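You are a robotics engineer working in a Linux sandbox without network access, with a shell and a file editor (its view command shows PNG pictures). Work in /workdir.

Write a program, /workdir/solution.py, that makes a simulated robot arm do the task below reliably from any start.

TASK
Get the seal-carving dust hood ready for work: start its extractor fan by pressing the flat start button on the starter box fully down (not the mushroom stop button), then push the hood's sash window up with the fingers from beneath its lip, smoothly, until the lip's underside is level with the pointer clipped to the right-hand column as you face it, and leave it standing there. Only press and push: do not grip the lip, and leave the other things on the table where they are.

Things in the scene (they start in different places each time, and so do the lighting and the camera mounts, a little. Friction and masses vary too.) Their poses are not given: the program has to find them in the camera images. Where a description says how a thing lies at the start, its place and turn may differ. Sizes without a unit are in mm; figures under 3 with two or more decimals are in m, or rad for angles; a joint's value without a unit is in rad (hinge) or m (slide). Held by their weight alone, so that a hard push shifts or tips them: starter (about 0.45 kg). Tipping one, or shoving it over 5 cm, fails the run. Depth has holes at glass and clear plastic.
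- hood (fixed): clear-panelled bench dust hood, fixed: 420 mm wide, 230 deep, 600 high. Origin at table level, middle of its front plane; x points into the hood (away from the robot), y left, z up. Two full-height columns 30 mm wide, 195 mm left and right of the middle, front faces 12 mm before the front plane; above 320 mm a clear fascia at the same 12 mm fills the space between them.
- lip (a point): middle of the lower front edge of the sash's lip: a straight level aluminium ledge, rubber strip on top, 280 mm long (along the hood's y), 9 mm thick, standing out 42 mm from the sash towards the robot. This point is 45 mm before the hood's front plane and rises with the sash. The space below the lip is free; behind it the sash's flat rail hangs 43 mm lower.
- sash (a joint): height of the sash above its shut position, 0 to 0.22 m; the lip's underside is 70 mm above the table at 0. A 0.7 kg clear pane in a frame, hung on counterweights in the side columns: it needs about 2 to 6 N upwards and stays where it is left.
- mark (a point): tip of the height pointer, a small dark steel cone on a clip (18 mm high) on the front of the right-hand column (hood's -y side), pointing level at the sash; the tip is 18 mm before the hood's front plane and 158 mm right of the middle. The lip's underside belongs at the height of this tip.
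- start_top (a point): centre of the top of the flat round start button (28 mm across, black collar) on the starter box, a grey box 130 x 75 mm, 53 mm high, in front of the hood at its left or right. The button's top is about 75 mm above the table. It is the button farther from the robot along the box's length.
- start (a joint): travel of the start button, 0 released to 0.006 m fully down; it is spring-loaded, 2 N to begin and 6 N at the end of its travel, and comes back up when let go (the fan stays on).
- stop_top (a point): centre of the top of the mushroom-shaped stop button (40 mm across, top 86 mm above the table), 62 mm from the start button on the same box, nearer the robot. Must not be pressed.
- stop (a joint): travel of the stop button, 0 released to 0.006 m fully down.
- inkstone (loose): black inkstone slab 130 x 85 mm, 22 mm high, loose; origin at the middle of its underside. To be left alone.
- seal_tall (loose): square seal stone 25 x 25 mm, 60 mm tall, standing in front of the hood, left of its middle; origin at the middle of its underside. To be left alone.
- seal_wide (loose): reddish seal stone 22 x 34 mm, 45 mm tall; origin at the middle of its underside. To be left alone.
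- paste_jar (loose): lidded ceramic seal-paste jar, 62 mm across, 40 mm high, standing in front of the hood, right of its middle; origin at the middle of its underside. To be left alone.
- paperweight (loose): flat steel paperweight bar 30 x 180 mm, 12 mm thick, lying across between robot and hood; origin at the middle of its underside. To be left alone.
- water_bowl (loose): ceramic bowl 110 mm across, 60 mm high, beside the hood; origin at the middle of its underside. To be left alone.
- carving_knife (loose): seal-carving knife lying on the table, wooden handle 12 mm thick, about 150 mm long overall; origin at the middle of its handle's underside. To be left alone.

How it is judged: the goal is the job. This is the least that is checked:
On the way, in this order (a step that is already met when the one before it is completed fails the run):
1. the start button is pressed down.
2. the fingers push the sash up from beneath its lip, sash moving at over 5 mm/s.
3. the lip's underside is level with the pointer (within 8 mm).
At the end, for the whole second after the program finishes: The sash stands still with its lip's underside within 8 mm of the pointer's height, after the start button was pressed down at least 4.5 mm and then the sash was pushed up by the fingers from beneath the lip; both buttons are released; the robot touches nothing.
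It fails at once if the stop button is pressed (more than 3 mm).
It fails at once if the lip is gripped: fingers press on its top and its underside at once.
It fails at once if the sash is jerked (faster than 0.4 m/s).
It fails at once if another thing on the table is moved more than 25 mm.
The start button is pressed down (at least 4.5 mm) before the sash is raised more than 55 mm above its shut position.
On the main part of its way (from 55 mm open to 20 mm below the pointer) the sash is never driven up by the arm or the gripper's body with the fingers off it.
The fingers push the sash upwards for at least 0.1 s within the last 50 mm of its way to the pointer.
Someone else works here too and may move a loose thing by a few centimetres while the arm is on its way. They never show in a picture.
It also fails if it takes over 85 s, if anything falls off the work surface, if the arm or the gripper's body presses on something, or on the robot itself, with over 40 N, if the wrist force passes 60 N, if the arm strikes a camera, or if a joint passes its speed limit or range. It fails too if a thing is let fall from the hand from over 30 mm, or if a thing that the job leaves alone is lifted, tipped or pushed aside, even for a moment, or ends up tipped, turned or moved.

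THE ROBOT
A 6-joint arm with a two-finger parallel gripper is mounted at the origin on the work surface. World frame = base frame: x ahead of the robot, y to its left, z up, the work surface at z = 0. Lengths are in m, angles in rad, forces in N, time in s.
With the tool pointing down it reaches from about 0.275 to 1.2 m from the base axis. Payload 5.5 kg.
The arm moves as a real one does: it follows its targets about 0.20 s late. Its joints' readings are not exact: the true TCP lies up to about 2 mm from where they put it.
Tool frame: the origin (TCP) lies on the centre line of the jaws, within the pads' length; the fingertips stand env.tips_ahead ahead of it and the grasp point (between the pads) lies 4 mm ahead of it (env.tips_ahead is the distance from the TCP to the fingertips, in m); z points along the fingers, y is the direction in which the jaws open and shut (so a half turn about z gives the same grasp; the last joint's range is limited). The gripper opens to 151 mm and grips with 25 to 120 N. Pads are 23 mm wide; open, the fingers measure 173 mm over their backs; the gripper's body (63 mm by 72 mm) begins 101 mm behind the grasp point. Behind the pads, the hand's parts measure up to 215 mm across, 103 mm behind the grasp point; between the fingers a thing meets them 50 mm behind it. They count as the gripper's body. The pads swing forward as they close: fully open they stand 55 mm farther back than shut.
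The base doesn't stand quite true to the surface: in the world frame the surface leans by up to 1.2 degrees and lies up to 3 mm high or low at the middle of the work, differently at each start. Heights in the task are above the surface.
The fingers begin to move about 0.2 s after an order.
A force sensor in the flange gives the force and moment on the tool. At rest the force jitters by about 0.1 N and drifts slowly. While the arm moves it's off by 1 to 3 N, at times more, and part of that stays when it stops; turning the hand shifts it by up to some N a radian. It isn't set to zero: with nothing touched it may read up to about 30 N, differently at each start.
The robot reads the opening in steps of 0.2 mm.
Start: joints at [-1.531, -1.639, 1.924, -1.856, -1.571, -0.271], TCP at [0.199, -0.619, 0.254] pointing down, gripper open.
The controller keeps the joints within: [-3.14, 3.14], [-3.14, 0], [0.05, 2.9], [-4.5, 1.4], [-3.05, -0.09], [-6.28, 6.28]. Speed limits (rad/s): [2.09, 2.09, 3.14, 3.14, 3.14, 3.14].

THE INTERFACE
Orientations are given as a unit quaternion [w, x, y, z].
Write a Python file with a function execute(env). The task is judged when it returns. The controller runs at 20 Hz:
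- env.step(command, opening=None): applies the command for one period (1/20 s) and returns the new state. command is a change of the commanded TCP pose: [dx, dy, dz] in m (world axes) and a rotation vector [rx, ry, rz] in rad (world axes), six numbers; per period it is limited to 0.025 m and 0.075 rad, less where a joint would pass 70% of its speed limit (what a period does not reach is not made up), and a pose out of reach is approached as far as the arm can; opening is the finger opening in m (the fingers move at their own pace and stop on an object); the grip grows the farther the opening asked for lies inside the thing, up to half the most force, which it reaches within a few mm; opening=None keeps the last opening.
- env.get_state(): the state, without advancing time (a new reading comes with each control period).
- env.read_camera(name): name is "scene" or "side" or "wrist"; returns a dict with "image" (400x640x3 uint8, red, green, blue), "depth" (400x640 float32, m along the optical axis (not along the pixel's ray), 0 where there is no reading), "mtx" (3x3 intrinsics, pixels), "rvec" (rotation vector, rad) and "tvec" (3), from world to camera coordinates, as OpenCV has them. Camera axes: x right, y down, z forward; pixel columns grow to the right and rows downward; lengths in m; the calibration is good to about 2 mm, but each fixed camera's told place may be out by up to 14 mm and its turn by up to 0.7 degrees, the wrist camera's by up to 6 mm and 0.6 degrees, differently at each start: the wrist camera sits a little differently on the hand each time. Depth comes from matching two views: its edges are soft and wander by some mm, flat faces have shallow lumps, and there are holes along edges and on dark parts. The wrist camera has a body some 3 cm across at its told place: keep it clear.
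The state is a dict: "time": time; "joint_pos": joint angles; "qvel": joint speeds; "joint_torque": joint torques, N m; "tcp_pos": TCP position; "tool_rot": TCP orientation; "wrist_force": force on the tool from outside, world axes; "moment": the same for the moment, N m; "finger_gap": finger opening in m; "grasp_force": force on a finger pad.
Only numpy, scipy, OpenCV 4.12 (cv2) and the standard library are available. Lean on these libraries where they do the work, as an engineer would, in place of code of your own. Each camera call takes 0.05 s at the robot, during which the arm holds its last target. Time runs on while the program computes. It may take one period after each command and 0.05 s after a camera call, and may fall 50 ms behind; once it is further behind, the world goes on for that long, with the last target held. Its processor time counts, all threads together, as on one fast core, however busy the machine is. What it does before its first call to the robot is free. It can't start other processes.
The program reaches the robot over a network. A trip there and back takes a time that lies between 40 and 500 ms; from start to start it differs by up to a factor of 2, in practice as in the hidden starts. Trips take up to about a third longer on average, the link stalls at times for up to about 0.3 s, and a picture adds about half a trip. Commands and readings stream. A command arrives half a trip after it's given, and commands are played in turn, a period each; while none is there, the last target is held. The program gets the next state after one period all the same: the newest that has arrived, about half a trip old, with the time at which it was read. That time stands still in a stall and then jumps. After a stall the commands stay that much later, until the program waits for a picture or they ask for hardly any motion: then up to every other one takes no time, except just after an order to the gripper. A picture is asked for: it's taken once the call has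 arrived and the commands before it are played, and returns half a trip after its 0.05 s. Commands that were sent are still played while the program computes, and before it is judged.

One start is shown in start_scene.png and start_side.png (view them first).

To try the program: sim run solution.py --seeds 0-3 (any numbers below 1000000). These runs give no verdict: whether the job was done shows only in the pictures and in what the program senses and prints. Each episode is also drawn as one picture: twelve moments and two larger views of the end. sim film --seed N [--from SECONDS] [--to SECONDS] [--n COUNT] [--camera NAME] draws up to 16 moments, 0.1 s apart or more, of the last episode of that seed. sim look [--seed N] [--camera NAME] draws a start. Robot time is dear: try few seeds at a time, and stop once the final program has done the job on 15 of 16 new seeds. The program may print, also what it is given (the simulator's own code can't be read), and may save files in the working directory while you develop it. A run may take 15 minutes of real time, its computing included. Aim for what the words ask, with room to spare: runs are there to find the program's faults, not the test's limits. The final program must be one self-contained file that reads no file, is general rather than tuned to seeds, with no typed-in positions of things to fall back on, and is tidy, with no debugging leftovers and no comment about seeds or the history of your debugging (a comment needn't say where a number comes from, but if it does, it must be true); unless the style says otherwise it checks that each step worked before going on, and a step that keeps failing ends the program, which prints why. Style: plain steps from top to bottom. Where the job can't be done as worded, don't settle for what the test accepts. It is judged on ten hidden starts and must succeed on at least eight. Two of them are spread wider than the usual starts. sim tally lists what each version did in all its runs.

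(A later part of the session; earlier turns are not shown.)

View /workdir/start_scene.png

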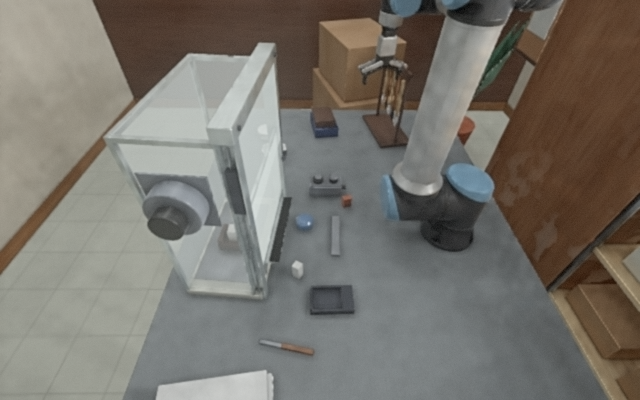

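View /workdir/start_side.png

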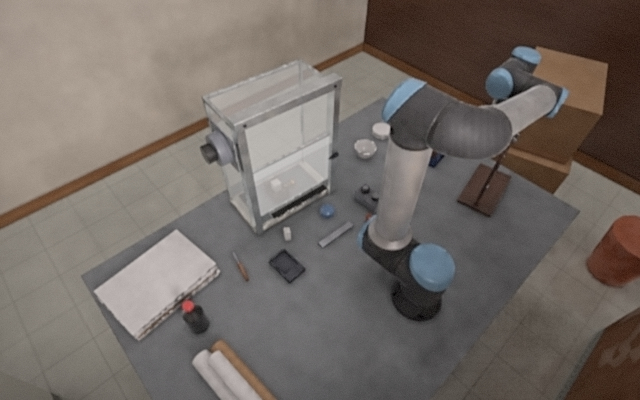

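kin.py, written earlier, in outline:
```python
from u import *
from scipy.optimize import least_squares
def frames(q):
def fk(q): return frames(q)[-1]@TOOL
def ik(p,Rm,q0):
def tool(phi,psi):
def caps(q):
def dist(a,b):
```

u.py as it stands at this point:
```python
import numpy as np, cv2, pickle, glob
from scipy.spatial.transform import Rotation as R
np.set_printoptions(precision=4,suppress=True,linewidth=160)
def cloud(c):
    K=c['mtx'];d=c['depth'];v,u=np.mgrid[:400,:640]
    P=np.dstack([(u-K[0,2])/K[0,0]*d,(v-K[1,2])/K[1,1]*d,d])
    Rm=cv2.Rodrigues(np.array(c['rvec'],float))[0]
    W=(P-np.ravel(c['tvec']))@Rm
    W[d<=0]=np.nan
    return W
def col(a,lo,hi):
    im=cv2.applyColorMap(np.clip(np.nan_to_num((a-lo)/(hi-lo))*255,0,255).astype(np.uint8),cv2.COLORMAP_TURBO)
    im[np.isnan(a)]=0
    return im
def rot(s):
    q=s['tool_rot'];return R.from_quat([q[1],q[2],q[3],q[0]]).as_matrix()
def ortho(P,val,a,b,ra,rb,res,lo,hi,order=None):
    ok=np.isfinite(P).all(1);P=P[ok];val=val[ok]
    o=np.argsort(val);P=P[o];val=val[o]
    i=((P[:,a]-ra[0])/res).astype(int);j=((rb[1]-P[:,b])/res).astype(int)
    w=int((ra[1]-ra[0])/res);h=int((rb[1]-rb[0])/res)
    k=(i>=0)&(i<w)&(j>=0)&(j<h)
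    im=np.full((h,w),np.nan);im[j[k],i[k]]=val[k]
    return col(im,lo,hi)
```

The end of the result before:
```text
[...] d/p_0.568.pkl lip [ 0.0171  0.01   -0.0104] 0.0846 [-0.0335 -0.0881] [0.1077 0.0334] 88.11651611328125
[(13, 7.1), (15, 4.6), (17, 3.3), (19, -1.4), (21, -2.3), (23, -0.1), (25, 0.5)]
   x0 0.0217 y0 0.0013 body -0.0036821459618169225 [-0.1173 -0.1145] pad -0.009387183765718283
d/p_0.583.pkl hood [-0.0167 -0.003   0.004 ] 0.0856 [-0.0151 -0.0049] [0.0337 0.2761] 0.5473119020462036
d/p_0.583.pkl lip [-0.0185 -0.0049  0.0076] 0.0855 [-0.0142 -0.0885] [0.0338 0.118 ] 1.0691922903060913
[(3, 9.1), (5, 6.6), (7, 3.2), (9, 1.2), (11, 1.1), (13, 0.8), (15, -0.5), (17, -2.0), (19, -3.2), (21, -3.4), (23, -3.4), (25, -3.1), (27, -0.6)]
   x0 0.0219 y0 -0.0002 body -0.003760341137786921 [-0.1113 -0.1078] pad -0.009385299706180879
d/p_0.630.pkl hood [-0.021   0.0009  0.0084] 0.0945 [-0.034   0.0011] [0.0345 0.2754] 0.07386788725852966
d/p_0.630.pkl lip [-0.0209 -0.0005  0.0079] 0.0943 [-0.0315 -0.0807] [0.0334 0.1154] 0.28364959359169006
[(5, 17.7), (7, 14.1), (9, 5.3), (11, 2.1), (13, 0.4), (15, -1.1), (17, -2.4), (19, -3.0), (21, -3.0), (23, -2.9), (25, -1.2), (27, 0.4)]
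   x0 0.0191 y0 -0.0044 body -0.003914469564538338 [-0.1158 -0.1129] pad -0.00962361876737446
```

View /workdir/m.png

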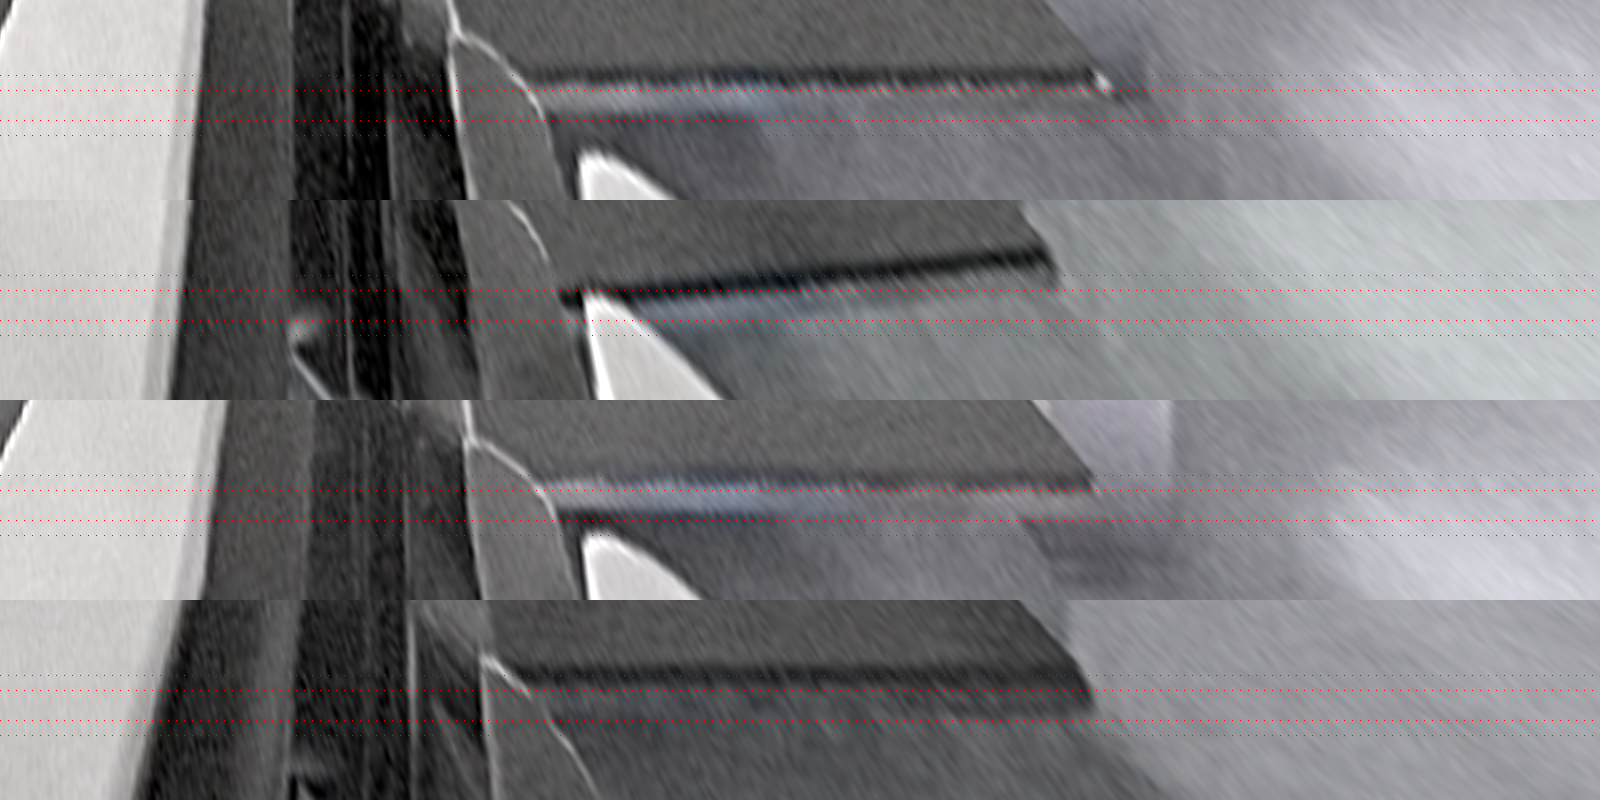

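```bash
cd /workdir; cat > solution.py <<'E'
"""Start the dust hood's fan, then push its sash up to the height pointer.

Lengths are in m, forces in N. A frame is a 4x4 matrix. "Heights" are above the table,
whose plane is fitted anew in each picture so that camera errors drop out of them.
"""
import itertools

import cv2
import numpy as np
from scipy import ndimage
from scipy.spatial.transform import Rotation

PERIOD = 0.05

# The hood, in its own frame.
HOOD_HEIGHT = 0.600
LIP_FRONT = -0.045
LIP_THICKNESS = 0.009
STRIP_MIDDLE = -0.027           # x of the middle of the lip's rubber strip
COLUMN_Y = -0.195
CLIP_HEIGHT = 0.018

# The starter.
START_HEIGHT = 0.075
STOP_HEIGHT = 0.086
BUTTON_SPACING = 0.062

# The shut hand, in the tool frame: boxes as (half x, half y, lowest z, highest z).
PAD_X, PAD_Y = 0.0115, 0.010
LINK_X = 0.021                  # face of the outer finger links
KNUCKLE_Z = -0.1115             # front edge of the plate between the finger links
HAND_BOXES = [(PAD_X, PAD_Y, -0.024, 0.022), (0.014, 0.017, -0.040, -0.024),
              (LINK_X, 0.033, -0.097, -0.040), (0.036, 0.040, -0.260, -0.097),
              (0.050, 0.050, -0.430, -0.260)]

# The arm.
SHOULDER_HEIGHT = 0.181
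WRIST_OFFSET = 0.174            # wrist centre beside the plane of the arm
WRIST_LINK = 0.120              # from the forearm's end to the wrist centre
WRIST_TO_TCP = 0.377

# Pushing the lip.
TOUCH_BEHIND_TIP = 0.020        # where along the pads the lip's edge rests
GAP_UNDER_LIP = 0.008
STANDOFF = 0.040
LAST_STRETCH = 0.025
LEVEL_TOLERANCE = 0.004


class Failure(Exception):
    """A step did not work; the message says why."""


# ---------------------------------------------------------------- geometry

def frame(position, rotation=np.eye(3)):
    matrix = np.eye(4)
    matrix[:3, :3], matrix[:3, 3] = rotation, position
    return matrix


def into(reference, points):
    """World points in the reference frame."""
    return (points - reference[:3, 3]) @ reference[:3, :3]


def shifted(pose, offset):
    return frame(offset) @ pose


def tool_pose(position, pitch, yaw):
    """Fingers `pitch` degrees below level, heading `yaw`, jaws level, camera on top."""
    return frame(position, Rotation.from_euler("ZYX", [yaw, pitch - 90, 180], degrees=True).as_matrix())


def between(values, low, high):
    return (values > low) & (values < high)


def hand_distance(points):
    """Distance of points, given in the tool frame, from the shut hand."""
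    boxes = np.array(HAND_BOXES)
    low, high = np.c_[-boxes[:, :2], boxes[:, 2]], boxes[:, [0, 1, 3]]
    points = points[..., None, :]
    return np.linalg.norm(points - np.clip(points, low, high), axis=-1).min(axis=-1)


def forearm_end(pose):
    """(Reach, height) of the forearm's end in the plane of the arm for a tool pose."""
    fingers = pose[:3, 2]
    wrist = pose[:3, 3] - WRIST_TO_TCP * fingers
    reach = np.sqrt(max(wrist[:2] @ wrist[:2] - WRIST_OFFSET ** 2, 0.0))
    heading = np.arctan2(wrist[1], wrist[0]) - np.arctan2(WRIST_OFFSET, reach)
    link = np.array([-fingers[2], fingers[0] * np.cos(heading) + fingers[1] * np.sin(heading)])
    return np.array([reach, wrist[2]]) - WRIST_LINK * link / np.linalg.norm(link)


# ---------------------------------------------------------------- robot

class Robot:
    """Smooth moves with the fingers shut, and pictures as world points."""

    def __init__(self, env):
        self.env = env
        self.state = env.get_state()
        self.target = self.pose()
        self.camera_error = np.zeros(3)
        self.hand_pixels = False

    def pose(self):
        turn = Rotation.from_quat(self.state["tool_rot"], scalar_first=True)
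        return frame(self.state["tcp_pos"], turn.as_matrix())

    @staticmethod
    def difference(start, goal):
        turn = Rotation.from_matrix(goal[:3, :3] @ start[:3, :3].T)
        return np.r_[goal[:3, 3] - start[:3, 3], turn.as_rotvec()]

    def step(self, change=np.zeros(6)):
        self.state = self.env.step(change, opening=0.0)
        turn = Rotation.from_rotvec(change[3:]).as_matrix()
        self.target = frame(self.target[:3, 3] + change[:3], turn @ self.target[:3, :3])

    def force(self):
        """Wrist force, averaged over a short rest."""
        readings = []
        for _ in range(4):
            self.step()
            readings.append(self.state["wrist_force"])
        return np.mean(readings, axis=0)

    def settle(self):
        """Wait for the arm to reach its target; False if it does not."""
        for _ in range(40):
            error = self.difference(self.pose(), self.target)
            if np.linalg.norm(error[:3]) < 0.0004 and np.linalg.norm(error[3:]) < 0.002:
                return True
            self.step()
        return False

    def glide(self, goal, speed=0.3, force_limit=25.0):
        """Stream a straight move that starts and ends gently; `speed` is its peak."""
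        change = self.difference(self.target, goal)
        seconds = max(np.linalg.norm(change[:3]) / speed, np.linalg.norm(change[3:]) / 0.9, 0.3) * np.pi / 2
        progress = (1 - np.cos(np.linspace(0, np.pi, int(seconds / PERIOD) + 2))) / 2
        resting = self.state["wrist_force"]
        for share in np.diff(progress):
            self.step(share * change)
            if np.linalg.norm(self.state["wrist_force"] - resting) > force_limit:
                raise Failure("the hand ran into something")

    def move(self, goal, speed=0.3, force_limit=25.0):
        """Glide to the goal and make sure the arm got there."""
        for _ in range(2):
            self.glide(goal, speed, force_limit)
            if self.settle():
                return
            self.target = self.pose()
        raise Failure(f"the arm cannot reach {goal[:3, 3].round(3)}")

    def look(self, camera="wrist"):
        """A picture as one world point per pixel; NaN where there is no depth, and on the hand."""
        shot = self.env.read_camera(camera)
        depth = np.where(shot["depth"] > 0, shot["depth"], np.nan)
        rows, columns = np.indices(depth.shape)
        rays = np.dstack([columns, rows, np.ones_like(rows)]) @ np.linalg.inv(shot["mtx"]).T
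        points = (rays * depth[..., None] - np.ravel(shot["tvec"])) @ cv2.Rodrigues(shot["rvec"])[0]
        if camera == "wrist":
            points -= self.target[:3, :3] @ self.camera_error
            points[self.hand_pixels] = np.nan
        return points

    def calibrate_camera(self):
        """Find the wrist camera's offset, and the pixels the hand covers, from the shut fingers."""
        if self.state["finger_gap"] > 0.002:
            raise Failure("the fingers did not shut")
        x, y, z = np.moveaxis(into(self.pose(), self.look()), -1, 0)
        hand = between(x, 0.0, 0.04) & (abs(y) < 0.045) & (z < 0.025)
        links = hand & between(z, -0.10, -0.06)
        if links.sum() < 2000:
            raise Failure("the wrist camera does not see the fingers")
        middle = np.percentile(y[links], [2, 98]).mean()
        knuckle = hand & (abs(y - middle) < 0.004) & (z < -0.08)
        self.camera_error = np.array([np.percentile(x[links], 70) - LINK_X, middle,
                                      np.percentile(z[knuckle], 98) - KNUCKLE_Z])
        outline = cv2.convexHull(cv2.findNonZero(ndimage.binary_opening(hand).astype(np.uint8)))
        covered = cv2.fillConvexPoly(np.zeros(hand.shape, np.uint8), outline, 1)
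        self.hand_pixels = cv2.dilate(covered, np.ones((15, 15), np.uint8)) > 0


# ---------------------------------------------------------------- seeing

def on_table(points, position=(0.0, 0.0), heading=(1.0, 0.0)):
    """The frame at world (x, y) `position` on the table as this picture shows it."""
    sample = points[::3, ::3].reshape(-1, 3)
    sample = sample[between(sample[:, 0], 0.2, 1.0) & (abs(sample[:, 1]) < 0.6)]
    terms = np.c_[sample[:, :2], np.ones(len(sample))]
    plane = np.zeros(3)
    for band in (0.035, 0.015, 0.008, 0.005, 0.003, 0.003):
        near = abs(sample[:, 2] - terms @ plane) < band
        if near.sum() < 300:
            raise Failure("the table is not in view")
        plane = np.linalg.lstsq(terms[near], sample[near, 2], rcond=None)[0]
    up = np.r_[-plane[:2], 1.0]
    ahead = np.r_[heading, plane[:2] @ heading]
    axes = np.column_stack([ahead, np.cross(up, ahead), up])
    return frame(np.r_[position, plane @ np.r_[position, 1.0]], axes / np.linalg.norm(axes, axis=0))


def reseat(hood, points):
    """The hood's frame, stood on the table as this picture shows it."""
    return on_table(points, hood[:2, 3], hood[:2, 0])


def patches(mask, points):
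    """The points of each connected patch of a pixel mask, largest first."""
    labels, count = ndimage.label(ndimage.binary_opening(ndimage.binary_closing(mask), iterations=2))
    found = [points[mask & (labels == label)] for label in range(1, count + 1)]
    return sorted((patch for patch in found if len(patch) >= 30), key=len, reverse=True)


def bar_frame(bar, middle_x):
    """Hood frame and length of a bar that lies along the hood's y, centred at `middle_x`."""
    flat = bar[:, :2]
    left = np.linalg.eigh(np.cov(flat.T))[1][:, 1]
    left *= np.sign(left[1])
    axes = np.array([[left[1], left[0], 0], [-left[0], left[1], 0], [0, 0, 1]])
    low, high = np.percentile(flat @ axes[:2, :2], [0.5, 99.5], axis=0)
    return frame(axes @ np.r_[(low + high) / 2 - [middle_x, 0], 0], axes), high[1] - low[1]


def find_hood(points):
    """Rough hood frame, from the beam across the top of its front."""
    table = on_table(points)
    local = into(table, points)
    x, y, height = np.moveaxis(local, -1, 0)
    top = between(x, 0.4, 1.0) & (abs(y) < 0.5) & (abs(height - HOOD_HEIGHT) < 0.015)
    for beam in patches(top, local):
        hood, length = bar_frame(beam, 0.010)
        if abs(length - 0.42) < 0.05:
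            return table @ hood
    raise Failure("the hood is not in view")


def find_starter(points, hood):
    """Rough place of the starter: the largest area of its height in front of the hood."""
    local = into(hood, points)
    x, y, height = np.moveaxis(local, -1, 0)
    raised = between(height, 0.046, 0.095) & (np.hypot(points[..., 0], points[..., 1]) > 0.25)
    counts, xs, ys = np.histogram2d(x[raised], y[raised], [np.arange(-0.40, -0.06, 0.01), np.arange(-0.43, 0.43, 0.01)])
    cover = ndimage.gaussian_filter((counts > 0).astype(float), 3, mode="constant")
    if cover.max() < 0.4:
        raise Failure("the starter is not in view")
    i, j = np.unravel_index(cover.argmax(), cover.shape)
    return (hood @ [xs[i] + 0.005, ys[j] + 0.005, START_HEIGHT, 1.0])[:3]


def find_start_button(points):
    """Top of the 28 mm disc that stands beside the higher, wider mushroom."""
    height = into(on_table(points), points)[..., 2]

    def discs(low, high, radius):
        for patch in patches(between(height, low, high), points):
            centre, found = cv2.minEnclosingCircle(patch[:, :2].astype(np.float32))
            if abs(found - radius) < 0.004:
                yield np.r_[centre, np.median(patch[:, 2])]

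    flat = discs(START_HEIGHT - 0.004, START_HEIGHT + 0.003, 0.014)
    mushrooms = discs(STOP_HEIGHT - 0.007, STOP_HEIGHT + 0.005, 0.019)
    for start, stop in itertools.product(flat, mushrooms):
        if abs(np.linalg.norm((start - stop)[:2]) - BUTTON_SPACING) < 0.008:
            return start
    raise Failure("the starter's two buttons are not in view")


def refine_hood(points, rough):
    """Exact hood frame, from the rubber strip on the lip."""
    rough = reseat(rough, points)
    local = into(rough, points)
    x, y, height = np.moveaxis(local, -1, 0)
    near = between(x, -0.08, 0.02) & (abs(y) < 0.18) & between(height, 0.072, 0.16)
    if near.sum() > 500:
        for strip in patches(near & (abs(height - np.median(height[near])) < 0.002), local):
            hood, length = bar_frame(strip, STRIP_MIDDLE)
            if abs(length - 0.275) < 0.015:
                return rough @ hood
    raise Failure("the lip is not in view")


def lip_height(points, hood):
    """Height of the lip's underside."""
    x, y, height = np.moveaxis(into(hood, points), -1, 0)
    strip = (abs(x - STRIP_MIDDLE) < 0.010) & (abs(y) < 0.13) & between(height, 0.07, 0.32)
    if strip.sum() < 200:
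        raise Failure("the lip is not in view")
    return np.median(height[strip]) - LIP_THICKNESS


def pointer_height(points, hood):
    """Height of the pointer's tip: half a clip below the ledge that the clip makes on the column."""
    x, y, height = np.moveaxis(into(hood, points), -1, 0)
    column = (abs(x + 0.015) < 0.025) & (abs(y - COLUMN_Y) < 0.009) & between(height, 0.11, 0.33)
    if column.sum() > 200:
        ledge = height[column & between(np.median(x[column]) - x, 0.003, 0.009)]
        if len(ledge) >= 30:
            top = ledge[abs(ledge - np.percentile(ledge, 85)) < 0.002]
            if len(top) >= 20:
                return np.median(top) - CLIP_HEIGHT / 2
    raise Failure("the pointer is not in view")


def find_clutter(points, hood):
    """Points, in the hood's frame, on the things that stand in front of the lip."""
    local = into(hood, points)
    standing = between(local[..., 0], -0.40, LIP_FRONT - 0.004) & between(local[..., 2], 0.015, 0.10)
    return np.unique(np.round(local[ndimage.binary_opening(standing)] / 0.005), axis=0) * 0.005


# ---------------------------------------------------------------- steps

def over(point, height, aside=0.0):
    """Fingers straight down above a point, which the camera sees from `aside` of about 5 cm."""
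    return tool_pose(point + [0.0, aside, height], 90, -90)


def press_down(robot, button):
    """Press at the button's top, in small steps, up to its hard stop. True if it travelled fully."""
    tips = robot.env.tips_ahead
    robot.move(over(button, tips + 0.016), speed=0.1)
    resting = robot.force()[2]
    first_touch, push, depth = None, 0.0, -0.016
    while push < 9.0 and depth < 0.010:
        stride = 0.002 if first_touch is None else 0.001
        robot.step(np.array([0, 0, -stride, 0, 0, 0]))
        robot.settle()
        push = robot.force()[2] - resting
        depth = button[2] + tips - robot.state["tcp_pos"][2]
        if first_touch is None and push > 1.2:
            first_touch = depth
            if depth < -0.006:
                break
    robot.move(over(button, tips + 0.030), speed=0.05, force_limit=40.0)
    return push >= 9.0 and depth - first_touch > 0.0035


def start_fan(robot, place):
    for _ in range(3):
        robot.move(over(place, 0.15, aside=0.05))
        place = find_start_button(robot.look())
        robot.move(over(place, 0.07, aside=0.045))
        place = find_start_button(robot.look())
        if press_down(robot, place):
            robot.glide(over(place, 0.20))
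            return
        print("The start button did not give way as it should; looking again.")
    raise Failure("the start button could not be pressed fully down")


def plan_push(hood, lip, clutter, tips):
    """Tool pose, in the hood's frame, with the pads just beneath the lip.

    The hood is too near for a level hand, so the fingers slope down and come in at an angle:
    as flat and square as the things on the table and the arm's own shoulder leave room for.
    """
    best, best_cost = None, np.inf
    for slope, yaw, y in itertools.product(range(30, 51, 5), range(-40, 41, 10), np.arange(-0.10, 0.101, 0.01)):
        pitch = np.degrees(np.arctan(np.tan(np.radians(slope)) * np.cos(np.radians(yaw))))
        axes = tool_pose(np.zeros(3), pitch, yaw)[:3, :3]
        touch = axes @ [PAD_X, PAD_Y * np.sign(yaw), tips - TOUCH_BEHIND_TIP]
        pose = frame([LIP_FRONT, y, lip - GAP_UNDER_LIP] - touch, axes)
        cost = slope + 0.15 * abs(yaw) + 30 * abs(y)
        reach, height = forearm_end(hood @ pose @ frame([0, 0, -STANDOFF]))
        if cost > best_cost or height < 0.14 or np.hypot(reach, max(height - SHOULDER_HEIGHT, 0)) < 0.20 or reach < 0.15:
            continue
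        room = hand_distance(into(pose, clutter)).min(initial=1.0)
        cost += 800 * max(0.025 - room, 0)
        if room > 0.008 and cost < best_cost:
            best, best_cost = pose, cost
    if best is None:
        raise Failure("there is no room for the fingers beneath the lip")
    return best


def push_sash(robot, hood, beneath, rise):
    """Slide the fingers beneath the lip, push it up by `rise`, and draw them out again."""
    up = hood[:3, 2]
    outside = beneath @ frame([0, 0, -STANDOFF])
    robot.move(shifted(outside, 0.08 * up), speed=0.2)
    robot.move(outside, speed=0.1, force_limit=10.0)
    robot.move(beneath, speed=0.03, force_limit=10.0)

    goal = lip_height(robot.look(), hood) + rise
    if rise > LAST_STRETCH:
        robot.move(shifted(beneath, (GAP_UNDER_LIP + rise - LAST_STRETCH) * up), speed=0.06)
    for _ in range(2):
        rest = goal - lip_height(robot.look(), hood)
        if not 0.0015 < rest < LAST_STRETCH + 0.015:
            break
        robot.move(shifted(robot.target, rest * up), speed=0.025)

    robot.move(shifted(robot.target, -GAP_UNDER_LIP * up), speed=0.03)
    robot.move(robot.target @ frame([0, 0, -STANDOFF]), speed=0.05)
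    robot.glide(shifted(robot.target, 0.04 * up - 0.015 * hood[:3, 0]), speed=0.15)


def look_at_pointer(robot, hood):
    robot.move(hood @ tool_pose([-0.12, -0.13, 0.30], 65, 0))
    return robot.look()


def prepare_hood(robot):
    # 1. Find the hood and the starter roughly.
    overview = robot.look("scene")
    hood = find_hood(overview)
    starter = find_starter(overview, hood)

    # 2. Rise, shutting the fingers, come round to the hood and calibrate the wrist camera.
    robot.glide(shifted(robot.target, [0.02, 0.0, 0.08]))
    robot.move(hood @ tool_pose([-0.18, -0.20, 0.30], 90, -90))
    robot.calibrate_camera()

    # 3. Press the start button.
    start_fan(robot, starter)
    print("The start button went fully down.")

    # 4. Measure the pointer, the lip and the things in front of it.
    pointer_view = look_at_pointer(robot, hood)
    robot.move(hood @ tool_pose([-0.16, 0.0, 0.27], 78, 0))
    lip_view = robot.look()
    hood = refine_hood(lip_view, hood)
    pointer = pointer_height(pointer_view, reseat(hood, pointer_view))
    lip = lip_height(lip_view, hood)
    clutter = find_clutter(lip_view, hood)

    # 5. Push the sash up, then check lip against pointer in one picture.
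    for _ in range(2):
        beneath = hood @ plan_push(hood, lip, clutter, robot.env.tips_ahead)
        push_sash(robot, hood, beneath, pointer - lip)
        view = look_at_pointer(robot, hood)
        seated = reseat(hood, view)
        lip, pointer = lip_height(view, seated), pointer_height(view, seated)
        print(f"The lip's underside is at {1000 * lip:.1f} mm, the pointer at {1000 * pointer:.1f} mm.")
        if abs(lip - pointer) < LEVEL_TOLERANCE:
            return
        if lip > pointer:
            raise Failure("the sash went past the pointer")
    raise Failure("the sash did not come up to the pointer")


def execute(env):
    try:
        prepare_hood(Robot(env))
        print("The hood is ready.")
    except Failure as reason:
        print(f"Stopped: {reason}.")
E
cat > t.py <<'E'
from kin import *
import solution as S, time
for f in sorted(glob.glob('d/p_*')):
    D=pickle.load(open(f,'rb'))
    t=time.time();P=cloud(D['scene']);H=S.find_hood(P);print(f,H[:3,3],np.degrees(np.arctan2(H[1,0],H[0,0])),S.find_starter(P,H),D['st'],time.time()-t)
    W=cloud(D['hood']);W[D['hood']['depth']<.26]=np.nan;W[195:,200:480]=np.nan
    H=S.refine_hood(W,H);lip=S.lip_height(W,H);print('  ',H[:3,3],lip)
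    for n in ('mark','hood'):
        V=cloud(D[n])
        try:print('  ptr',S.pointer_height(V,S.reseat(H,V)))
        except S.Failure as e: print(e)
    try:print('  btn',S.find_start_button(cloud(D['starter'])))
    except S.Failure as e: print(e)
    C=S.find_clutter(W,H);t=time.time();p=S.plan_push(H,lip,C,.022);print('  ',len(C),time.time()-t,p[:3,3],R.from_matrix(p[:3,:3]).as_euler('ZYX',degrees=True),S.hand_distance(S.into(p,C)).min())
    for dz,back in((0,.04),(0,0),(.05,.04),(.1,.04),(.2,.06)):
        T=S.shifted(H@p@S.frame([0,0,-back]),[0,0,dz]);q,c=ik(T[:3,3],T[:3,:3],np.array([-.5,-1.7,2.6,-2.9,-1.57,0]));print('     ',q,np.array(clear(q)),S.forearm_end(T),c<1e-10)
E
python3 t.py
```

```text
d/p_0.557.pkl [ 0.5602  0.0032 -0.0178] -7.0595816496957235 [ 0.3798 -0.2736  0.0496] [ 0.3479 -0.2722] 1.7539207935333252
   [ 0.5609 -0.0151 -0.0051] 0.07204420634829917
  ptr 0.18165308052650694
  ptr 0.18166274863509202
  btn [ 0.398  -0.2917  0.0675]
   1598 0.09391617774963379 [-0.0564 -0.0035  0.0543] [-40.     -66.1413 180.    ] 0.018702496191569107
      [ 0.3231 -1.0282  2.7525 -4.0357 -2.5491  0.7481] [0.0363 0.0723] [0.2288 0.1402] True
      [ 0.2209 -0.9319  2.7304 -4.2089 -2.4763  0.6258] [0.0312 0.0454] [0.2362 0.1153] True
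      [ 0.3231 -1.245   2.7583 -3.8246 -2.5491  0.7481] [0.0455 0.1223] [0.2288 0.1902] True
      [ 0.3231 -1.457   2.7452 -3.5995 -2.5491  0.7481] [0.0486 0.1723] [0.2288 0.2402] True
      [ 0.3758 -1.8443  2.66   -3.0654 -2.5834  0.8215] [0.0466 0.2876] [0.2261 0.3541] True
d/p_0.568.pkl [ 0.5689 -0.02   -0.002 ] 1.6042866107715277 [ 0.3897 -0.2902  0.0686] [ 0.3701 -0.2924] 0.31824660301208496
   [ 0.5628 -0.029  -0.0006] 0.0762776955740069
  ptr 0.20789981148265588
  ptr 0.20816754952174968
  btn [ 0.4146 -0.3002  0.07  ]
   1993 0.11062097549438477 [-0.056  -0.0048  0.0589] [ 30.     -63.4349 180.    ] 0.04509390429315949
      [-1.5227 -1.9288  2.7872 -1.6337 -0.6593 -2.4807] [0.054  0.1813] [0.1589 0.3217] True
      [-1.39   -1.8206  2.8245 -1.9202 -0.571  -2.3085] [0.0355 0.1652] [0.1554 0.2919] True
      [-1.5227 -2.0771  2.7241 -1.4223 -0.6593 -2.4807] [0.07   0.2313] [0.1589 0.3717] True
      [-1.5227 -2.1765  2.6535 -1.2523 -0.6593 -2.4807] [0.0766 0.2813] [0.1589 0.4217] True
      [-1.5869 -2.28    2.4749 -0.9165 -0.7063 -2.5499] [0.077  0.3895] [0.1617 0.5347] True
d/p_0.583.pkl [0.5857 0.1217 0.005 ] -7.33917721397624 [0.3581 0.4186 0.0833] [0.3423 0.4178] 0.05572819709777832
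   [ 0.5936  0.1125 -0.0062] 0.07711641394558912
  ptr 0.23795648612261736
the pointer is not in view
  btn [0.397  0.4134 0.0695]
   663 0.09218907356262207 [-0.0552 -0.0069  0.06  ] [-20.     -61.5188 180.    ] 0.053343119188743245
      [ 0.3949 -1.1474  2.7608 -4.0403 -2.3     0.5124] [0.0523 0.0976] [0.2273 0.1678] True
      [ 0.3122 -1.0545  2.7336 -4.1503 -2.2363  0.4435] [0.0495 0.0738] [0.2406 0.1449] True
      [ 0.3949 -1.3656  2.756  -3.8174 -2.3     0.5124] [0.0612 0.1476] [0.2273 0.2178] True
      [ 0.3949 -1.5679  2.7329 -3.592  -2.3     0.5124] [0.0635 0.1976] [0.2273 0.2678] True
      [ 0.4395 -1.9172  2.637  -3.1193 -2.3333  0.5529] [0.0616 0.3101] [0.2216 0.3798] True
d/p_0.630.pkl [ 0.6307  0.1168 -0.0124] 7.681509825694744 [0.4243 0.3458 0.0668] [0.408 0.347] 0.045506954193115234
   [ 0.6225  0.1108 -0.0046] 0.08607496009192318
  ptr 0.23883330633310518
the pointer is not in view
  btn [0.4458 0.3438 0.0742]
   972 0.08139157295227051 [-0.056  -0.0052  0.0687] [-30.     -63.4349 180.    ] 0.03497350020232799
      [ 0.249  -1.1011  2.7835 -4.2455 -2.1258  0.3235] [0.0489 0.0859] [0.2135 0.1586] True
      [ 0.1792 -1.0243  2.7453 -4.3058 -2.0669  0.2802] [0.0475 0.0656] [0.2327 0.1386] True
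      [ 0.249  -1.334   2.7822 -4.0112 -2.1258  0.3235] [0.0607 0.1359] [0.2135 0.2086] True
      [ 0.249  -1.5535  2.7611 -3.7706 -2.1258  0.3235] [0.0703 0.1859] [0.2135 0.2586] True
      [ 0.2883 -1.9352  2.6717 -3.2856 -2.1585  0.3493] [0.0713 0.2964] [0.2049 0.3688] True
```

```bash
cd /workdir; cat > sweep.py <<'E'
from kin import *
import solution as S, sys
from multiprocessing import Pool
LO=np.array([-3.14,-3.14,.05,-4.5,-3.05,-6.28]);HI=np.array([3.14,0,2.9,1.4,-.09,6.28]);VM=np.array([2.09,2.09,3.14,3.14,3.14,3.14])
class Env:
    tips_ahead=.022
    def __init__(s,H): s.q=Q0.copy();s.T=fk(s.q);s.log=[];s.n=0;s.H=H;s.tag=''
    def get_state(s):
        T=fk(s.q);return dict(tcp_pos=T[:3,3],tool_rot=R.from_matrix(T[:3,:3]).as_quat(scalar_first=True),wrist_force=np.zeros(3))
    def step(s,c,opening=None):
        s.T=S.frame(s.T[:3,3]+c[:3],R.from_rotvec(c[3:]).as_matrix()@s.T[:3,:3]);q0=s.q.copy()
        for _ in range(2):
            F=frames(s.q);T=F[-1]@TOOL
            J=np.array([np.r_[np.cross(f[:3,2],T[:3,3]-f[:3,3]),f[:3,2]] for f in F[:6]]).T
            s.q=s.q+np.linalg.solve(J,S.Robot.difference(T,s.T))
        s.n+=1
        if s.n%3==0:
            cl=clear(s.q);A,B,fa=caps(s.q);cam=(T@[.0835,0,-.2,1])[:3];cc=(cam,cam,.025)
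            hx=min(-.012-S.into(s.H,p)[0]-r for p,r in[(cam,.025),(F[5][:3,3],.06),(F[3][:3,3],.06),(F[6][:3,3],.05)] if True)
            s.log.append((s.tag,cl[0],cl[1],dist(cc,fa),hx,np.min(np.r_[s.q-LO,HI-s.q]),-np.max(abs(s.q-q0)*20/VM),F[2][0,3]))
        return s.get_state()
def run(seed):
    g=np.random.default_rng(seed);x,y,a=g.uniform(.53,.68),g.uniform(-.14,.14),g.uniform(-13,13)
    H=S.frame([x,y,0],R.from_euler('z',a,degrees=True).as_matrix())
    C=[]
    for c,r,h in(([g.uniform(-.15,-.09),g.uniform(.06,.13)],.017,.06),([g.uniform(-.15,-.10),g.uniform(-.12,-.06)],.031,.04),([g.uniform(-.24,-.18),g.uniform(-.2,-.14)],.02,.045)):
        C+=[[c[0]+r*np.cos(t),c[1]+r*np.sin(t),z] for t in np.arange(0,6.28,.3) for z in (h,h-.015)]
    e=Env(H);rb=S.Robot(e);lip=g.uniform(.07,.09);ptr=g.uniform(.17,.29)
    st=(H@[g.uniform(-.24,-.14),g.choice([-1,1])*g.uniform(.25,.31),.075,1])[:3]
    hs=iter([lip,ptr-.025,ptr]);S.lip_height=lambda *a:next(hs);rb.look=lambda *a:None;S.find_start_button=lambda p:st
    S.press_down=lambda rb,b:rb.move(S.over(b,.02)) or True
    try:
        e.tag='go';S.come_round(rb,H) if hasattr(S,'come_round') else (rb.glide(S.shifted(rb.target,[.02,0,.08])),rb.move(H@S.tool_pose([-.18,-.2,.3],90,-90)))
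        e.tag='fan';S.start_fan(rb,st);e.tag='ptr';S.look_at_pointer(rb,H);e.tag='lip';rb.move(H@S.tool_pose([-.16,0,.27],78,0))
        p=S.plan_push(H,lip,np.array(C),.022);e.tag='push';S.push_sash(rb,H,H@p,ptr-lip);e.tag='chk';S.look_at_pointer(rb,H)
    except S.Failure as f: return 'x%.2f y%.2f a%3.0f FAIL %s %s'%(x,y,a,e.tag,f)
    L=np.array([l[1:] for l in e.log]);eu=R.from_matrix(p[:3,:3]).as_euler('ZYX',degrees=True)
    return 'x%.2f y%5.2f a%3.0f | yaw%3.0f slope%3.0f y%5.2f room%3.0f t%3.0f | '%(x,y,a,eu[0],np.degrees(np.arctan2(-p[2,2],p[0,2])),p[1,3],1e3*S.hand_distance(S.into(p,np.array(C))).min(),e.n/20)+' '.join('%s %.3f(%s)'%(n,L[:,i].min(),e.log[L[:,i].argmin()][0]) for i,n in enumerate(['self','tab','cam','hood','lim','v','elb']))
if __name__=='__main__':
    with Pool(4) as P: print('\n'.join(sorted(P.map(run,range(48)))))
E
OMP_NUM_THREADS=1 python3 sweep.py
python3 -c "
from u import *
D=pickle.load(open(glob.glob('d/p_*')[0],'rb'))
P=cloud(D['scene']).reshape(-1,3);P=P[(P[:,2]>.3)&(P[:,0]<-.2)&(abs(P[:,1])<.6)];print(np.percentile(P[:,0],[50,99]))"
```

```text
x0.53 y 0.10 a -7 | yaw-30 slope 30 y-0.02 room 25 t 24 | self 0.044(push) tab 0.093(push) cam 0.105(push) hood 0.083(lip) lim 0.127(push) v -0.944(chk) elb -0.497(chk)
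x0.54 y 0.00 a  1 | yaw 30 slope 30 y-0.05 room 26 t 26 | self 0.036(push) tab 0.172(push) cam 0.135(fan) hood 0.083(push) lim 0.080(push) v -0.665(push) elb -0.410(ptr)
x0.54 y-0.07 a  8 | yaw 20 slope 30 y 0.01 room 27 t 22 | self 0.035(push) tab 0.181(push) cam 0.207(fan) hood 0.083(lip) lim 0.078(push) v -0.505(chk) elb -0.258(lip)
x0.55 y 0.02 a -3 | yaw 40 slope 30 y-0.02 room 19 t 25 | self 0.037(push) tab 0.160(push) cam 0.135(fan) hood 0.083(lip) lim 0.079(push) v -0.678(push) elb -0.400(ptr)
x0.55 y-0.00 a  3 | yaw 30 slope 30 y-0.02 room 29 t 23 | self 0.036(push) tab 0.180(push) cam 0.202(fan) hood 0.083(lip) lim 0.081(push) v -0.609(push) elb -0.349(lip)
x0.55 y-0.07 a -2 | yaw 30 slope 30 y-0.01 room 32 t 24 | self 0.044(push) tab 0.180(push) cam 0.204(go) hood 0.083(lip) lim 0.093(push) v -0.569(push) elb -0.306(push)
x0.55 y-0.14 a -7 | yaw 30 slope 30 y 0.01 room 28 t 23 | self 0.046(push) tab 0.173(push) cam 0.204(go) hood 0.076(fan) lim 0.093(push) v -0.514(push) elb -0.257(lip)
x0.56 y-0.03 a 10 | yaw 30 slope 30 y 0.01 room 27 t 23 | self 0.076(push) tab 0.170(push) cam 0.204(fan) hood 0.083(lip) lim 0.171(push) v -0.480(chk) elb -0.293(push)
x0.57 y 0.13 a -8 | yaw-10 slope 30 y 0.03 room 26 t 21 | self 0.051(push) tab 0.088(push) cam 0.143(push) hood 0.083(push) lim 0.095(push) v -0.812(chk) elb -0.465(chk)
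x0.57 y-0.01 a-10 | yaw 40 slope 30 y-0.04 room 28 t 26 | self 0.028(push) tab 0.160(push) cam 0.138(fan) hood 0.083(push) lim 0.063(push) v -0.695(push) elb -0.381(ptr)
x0.57 y-0.02 a-11 | yaw-40 slope 30 y-0.03 room 30 t 25 | self 0.033(push) tab 0.057(push) cam 0.091(push) hood 0.083(lip) lim 0.137(push) v -0.834(chk) elb -0.431(chk)
x0.57 y-0.06 a  8 | yaw 20 slope 30 y-0.00 room 42 t 25 | self 0.042(push) tab 0.193(push) cam 0.141(fan) hood 0.083(lip) lim 0.089(push) v -0.506(ptr) elb -0.406(ptr)
x0.58 y 0.14 a -5 | yaw-20 slope 30 y-0.01 room 49 t 22 | self 0.048(push) tab 0.076(push) cam 0.128(push) hood 0.083(push) lim 0.125(push) v -0.707(chk) elb -0.450(chk)
x0.58 y-0.01 a 11 | yaw 20 slope 30 y-0.01 room 46 t 24 | self 0.045(push) tab 0.199(push) cam 0.201(fan) hood 0.083(lip) lim 0.092(push) v -0.481(chk) elb -0.297(push)
x0.58 y-0.03 a  2 | yaw 30 slope 30 y 0.01 room 33 t 26 | self 0.036(push) tab 0.185(push) cam 0.141(fan) hood 0.083(lip) lim 0.077(push) v -0.521(chk) elb -0.369(ptr)
x0.58 y-0.08 a-11 | yaw 40 slope 30 y 0.02 room 26 t 23 | self 0.039(push) tab 0.163(push) cam 0.194(fan) hood 0.083(lip) lim 0.078(push) v -0.540(push) elb -0.308(push)
x0.59 y 0.06 a -6 | yaw-30 slope 30 y-0.01 room 26 t 25 | self 0.042(push) tab 0.060(push) cam 0.112(push) hood 0.083(push) lim 0.154(push) v -0.765(chk) elb -0.433(chk)
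x0.59 y 0.12 a -6 | yaw-10 slope 30 y 0.03 room 28 t 26 | self 0.050(push) tab 0.085(push) cam 0.133(fan) hood 0.083(lip) lim 0.091(push) v -0.698(chk) elb -0.448(chk)
x0.60 y 0.02 a 11 | yaw 20 slope 30 y-0.03 room 26 t 22 | self 0.033(push) tab 0.193(push) cam 0.199(fan) hood 0.083(lip) lim 0.068(push) v -0.480(chk) elb -0.311(push)
x0.60 y-0.07 a  6 | yaw 20 slope 30 y 0.01 room 37 t 24 | self 0.033(push) tab 0.192(push) cam 0.142(fan) hood 0.083(lip) lim 0.067(push) v -0.489(ptr) elb -0.371(ptr)
x0.60 y-0.07 a-11 | yaw-30 slope 30 y-0.01 room 24 t 23 | self 0.040(push) tab 0.050(push) cam 0.118(push) hood 0.083(lip) lim 0.094(push) v -0.714(chk) elb -0.379(chk)
x0.61 y 0.01 a -9 | yaw-30 slope 30 y-0.03 room 28 t 24 | self 0.043(push) tab 0.066(push) cam 0.120(push) hood 0.083(lip) lim 0.135(push) v -0.672(chk) elb -0.413(chk)
x0.61 y 0.13 a -9 | yaw-10 slope 30 y 0.00 room 22 t 26 | self 0.050(push) tab 0.069(push) cam 0.133(ptr) hood 0.083(lip) lim 0.113(push) v -0.651(push) elb -0.427(chk)
x0.61 y-0.04 a -3 | yaw 40 slope 30 y 0.06 room 26 t 25 | self 0.039(push) tab 0.156(push) cam 0.139(fan) hood 0.083(lip) lim 0.075(push) v -0.506(ptr) elb -0.318(ptr)
x0.62 y 0.01 a  7 | yaw 30 slope 30 y 0.01 room 27 t 24 | self 0.062(push) tab 0.184(push) cam 0.192(fan) hood 0.078(fan) lim 0.115(push) v -0.471(chk) elb -0.303(push)
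x0.62 y 0.11 a  7 | yaw 40 slope 30 y 0.00 room 28 t 26 | self 0.065(push) tab 0.163(push) cam 0.134(fan) hood 0.083(lip) lim 0.125(push) v -0.477(chk) elb -0.344(push)
x0.62 y-0.02 a-11 | yaw-30 slope 30 y-0.02 room 25 t 24 | self 0.045(push) tab 0.067(push) cam 0.124(push) hood 0.083(lip) lim 0.145(push) v -0.670(chk) elb -0.377(chk)
x0.63 y 0.04 a-10 | yaw-20 slope 30 y-0.01 room 29 t 23 | self 0.050(push) tab 0.070(push) cam 0.143(push) hood 0.083(lip) lim 0.137(push) v -0.610(push) elb -0.385(chk)
x0.63 y 0.09 a -4 | yaw-20 slope 30 y-0.01 room 33 t 24 | self 0.052(push) tab 0.079(push) cam 0.151(push) hood 0.083(lip) lim 0.131(push) v -0.600(push) elb -0.396(chk)
x0.63 y-0.05 a-10 | yaw-20 slope 30 y 0.03 room 27 t 22 | self 0.050(push) tab 0.076(push) cam 0.158(push) hood 0.083(lip) lim 0.097(push) v -0.662(chk) elb -0.358(chk)
x0.63 y-0.06 a-12 | yaw-20 slope 30 y 0.03 room 26 t 23 | self 0.050(push) tab 0.076(push) cam 0.154(push) hood 0.083(lip) lim 0.095(push) v -0.691(chk) elb -0.379(chk)
x0.63 y-0.13 a-12 | yaw-30 slope 30 y-0.02 room 26 t 24 | self 0.044(push) tab 0.052(push) cam 0.137(push) hood 0.079(fan) lim 0.092(push) v -0.666(push) elb -0.339(chk)
x0.64 y 0.05 a 11 | yaw 20 slope 30 y-0.04 room 27 t 22 | self 0.040(push) tab 0.192(push) cam 0.190(fan) hood 0.083(push) lim 0.092(push) v -0.404(chk) elb -0.296(push)
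x0.64 y 0.05 a-11 | yaw-20 slope 30 y-0.01 room 20 t 26 | self 0.050(push) tab 0.065(push) cam 0.137(fan) hood 0.083(lip) lim 0.162(push) v -0.604(push) elb -0.389(chk)
x0.64 y 0.07 a -1 | yaw-20 slope 30 y 0.00 room 36 t 27 | self 0.048(push) tab 0.060(push) cam 0.135(fan) hood 0.083(lip) lim 0.099(push) v -0.666(push) elb -0.388(chk)
x0.65 y 0.03 a  5 | yaw 30 slope 30 y 0.01 room 33 t 25 | self 0.043(push) tab 0.186(push) cam 0.138(fan) hood 0.083(push) lim 0.096(push) v -0.454(ptr) elb -0.300(ptr)
x0.65 y 0.09 a  0 | yaw-20 slope 30 y-0.01 room 28 t 24 | self 0.051(push) tab 0.076(push) cam 0.166(push) hood 0.083(lip) lim 0.106(push) v -0.628(push) elb -0.372(chk)
x0.65 y-0.02 a  9 | yaw 20 slope 30 y 0.01 room 24 t 25 | self 0.035(push) tab 0.187(push) cam 0.140(fan) hood 0.067(fan) lim 0.082(push) v -0.464(ptr) elb -0.290(ptr)
x0.65 y-0.04 a  5 | yaw 20 slope 30 y-0.01 room 26 t 24 | self 0.040(push) tab 0.180(push) cam 0.199(go) hood 0.083(lip) lim 0.092(push) v -0.360(chk) elb -0.255(push)
x0.66 y 0.10 a  8 | yaw 30 slope 30 y-0.01 room 31 t 25 | self 0.044(push) tab 0.176(push) cam 0.135(fan) hood 0.080(fan) lim 0.099(push) v -0.441(ptr) elb -0.305(push)
x0.66 y 0.11 a  7 | yaw-20 slope 30 y 0.01 room 23 t 25 | self 0.049(push) tab 0.070(push) cam 0.136(fan) hood 0.080(fan) lim 0.094(push) v -0.650(push) elb -0.353(chk)
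x0.66 y-0.06 a  3 | yaw 30 slope 30 y 0.03 room 27 t 26 | self 0.075(push) tab 0.181(push) cam 0.141(fan) hood 0.083(lip) lim 0.155(push) v -0.465(ptr) elb -0.306(ptr)
x0.66 y-0.09 a  2 | yaw 20 slope 30 y-0.00 room 28 t 22 | self 0.042(push) tab 0.166(push) cam 0.199(go) hood 0.083(lip) lim 0.095(push) v -0.346(chk) elb -0.230(push)
x0.67 y 0.00 a 12 | yaw 20 slope 30 y 0.01 room 33 t 27 | self 0.062(push) tab 0.180(push) cam 0.139(fan) hood 0.083(push) lim 0.130(push) v -0.445(ptr) elb -0.289(ptr)
x0.67 y 0.08 a-10 | yaw  0 slope 30 y 0.02 room 50 t 23 | self 0.048(push) tab 0.077(push) cam 0.171(go) hood 0.081(ptr) lim 0.095(push) v -0.665(push) elb -0.355(chk)
x0.67 y-0.08 a  9 | yaw 10 slope 30 y-0.01 room 42 t 26 | self 0.044(push) tab 0.166(push) cam 0.145(fan) hood 0.083(push) lim 0.100(push) v -0.439(ptr) elb -0.286(ptr)
x0.67 y-0.12 a  4 | yaw 10 slope 30 y-0.02 room 36 t 23 | self 0.040(push) tab 0.154(push) cam 0.196(fan) hood 0.066(fan) lim 0.094(push) v -0.303(chk) elb -0.202(push)
x0.67 y-0.12 a -6 | yaw-30 slope 30 y-0.01 room 35 t 26 | self 0.048(push) tab 0.056(push) cam 0.148(fan) hood 0.083(push) lim 0.116(push) v -0.644(push) elb -0.296(chk)
[-0.722  -0.7136]
```

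```bash
cd /workdir; python3 - <<'E'
s=open('solution.py').read()
s=s.replace("height < 0.14 or","height < 0.165 or")
s=s.replace("robot.move(hood @ tool_pose([-0.12, -0.13, 0.30], 65, 0))","robot.move(hood @ tool_pose([-0.12, -0.13, 0.30], 65, 0), speed=0.2)")
s=s.replace("np.linalg.norm(change[3:]) / 0.9","np.linalg.norm(change[3:]) / 0.65")
s=s.replace("robot.move(outside, speed=0.1,","robot.move(outside, speed=0.08,")
open('solution.py','w').write(s)
E
cat > hook.py <<'E'

# ---- development logging
import pickle
np.set_printoptions(precision=4,suppress=True,linewidth=200)
_execute=execute
LOG={'s':[],'pics':[],'calls':[]}
class Spy:
    def __init__(s,e): s.e=e;s.tips_ahead=e.tips_ahead
    def get_state(s): return s.e.get_state()
    def step(s,c,opening=None):
        st=s.e.step(c,opening);LOG['s'].append(np.r_[st['time'],st['tcp_pos'],st['wrist_force'],st['joint_pos'],c]);return st
    def read_camera(s,n):
        c=s.e.read_camera(n);LOG['pics'].append(dict(c,name=n,s=s.e.get_state()));return c
def _wrap(name,show):
    f=globals()[name]
    def g(*a,**k):
        r=f(*a,**k);t=LOG['s'][-1][0] if LOG['s'] else 0
        LOG['calls'].append((name,t,len(LOG['pics']),r));print('%5.1f %s'%(t,name),show(r,a));return r
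    globals()[name]=g
_h=lambda r,a:(r[:3,3],round(float(np.degrees(np.arctan2(r[1,0],r[0,0]))),1))
_wrap('refine_hood',_h);_wrap('find_starter',lambda r,a:r);_wrap('find_start_button',lambda r,a:r)
_wrap('press_down',lambda r,a:(r,a[0].camera_error))
for n in('lip_height','pointer_height'):_wrap(n,lambda r,a:'%.1f'%(1e3*r))
_wrap('plan_push',lambda r,a:(r[:3,3],Rotation.from_matrix(r[:3,:3]).as_euler('ZYX',degrees=True)[:2]+[0,90],round(float(hand_distance(into(r,a[2])).min()),3)))
def execute(env):
    e=Spy(env)
    try:_execute(e)
    finally:
        e.read_camera('scene')
        k=LOG['pics'][0]['tvec'][0];print('log %.4f'%k);pickle.dump(LOG,open('d/r_%.4f.pkl'%k,'wb'))
E
cat solution.py hook.py > dev.py; sim run dev.py --seeds 1-2
```

```text
seed 1: ran (61.79 s, 0.85 s of it while the program computed)
  peaks (forces smoothed over 0.04 s; joint_speed as a share of its limit): {'wrist_N': 21.84, 'joint_speed': 0.34}
  printed:
      0.0 find_starter [0.4243 0.3458 0.0668]
      8.7 find_start_button [0.4511 0.3431 0.0743]
     10.6 find_start_button [0.4508 0.3417 0.0742]
     28.5 press_down (np.True_, array([-0.0021, -0.0039, -0.0002]))
    The start button went fully down.
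     36.3 refine_hood (array([ 0.6246,  0.1065, -0.0036]), 7.9)
     36.3 pointer_height 239.0
     36.3 lip_height 86.1
     36.3 plan_push (array([-0.056 , -0.0348,  0.0687]), array([30.    , 26.5651]), 0.028)
     45.0 lip_height 86.8
     49.8 lip_height 212.3
     52.8 lip_height 239.8
     59.4 lip_height 239.1
     59.4 pointer_height 238.9
    The lip's underside is at 239.1 mm, the pointer at 238.9 mm.
    The hood is ready.
    log 0.4710
seed 2: ran (57.0 s, 1.19 s of it while the program computed)
  peaks (forces smoothed over 0.04 s; joint_speed as a share of its limit): {'wrist_N': 21.38, 'joint_speed': 0.61}
  printed:
      0.0 find_starter [ 0.3798 -0.2736  0.0496]
      6.0 find_start_button [ 0.4014 -0.2934  0.0679]
      7.8 find_start_button [ 0.4006 -0.2932  0.0682]
     25.1 press_down (np.True_, array([-0.0045,  0.001 ,  0.0006]))
    The start button went fully down.
     32.2 refine_hood (array([ 0.5644, -0.0157, -0.0023]), -7.4)
     32.2 pointer_height 181.4
     32.2 lip_height 72.0
     32.2 plan_push (array([-0.0569, -0.023 ,  0.0548]), array([-40.    ,  28.2087]), 0.032)
     41.0 lip_height 73.2
     44.7 lip_height 155.2
     47.8 lip_height 182.5
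     54.5 lip_height 181.8
     54.5 pointer_height 181.7
    The lip's underside is at 181.8 mm, the pointer at 181.7 mm.
    The hood is ready.
    log 0.4783
seed 1 drawn, picture: /workdir/pics/film_7_1.png
seed 2 drawn, picture: /workdir/pics/film_7_2.png
2 run
```

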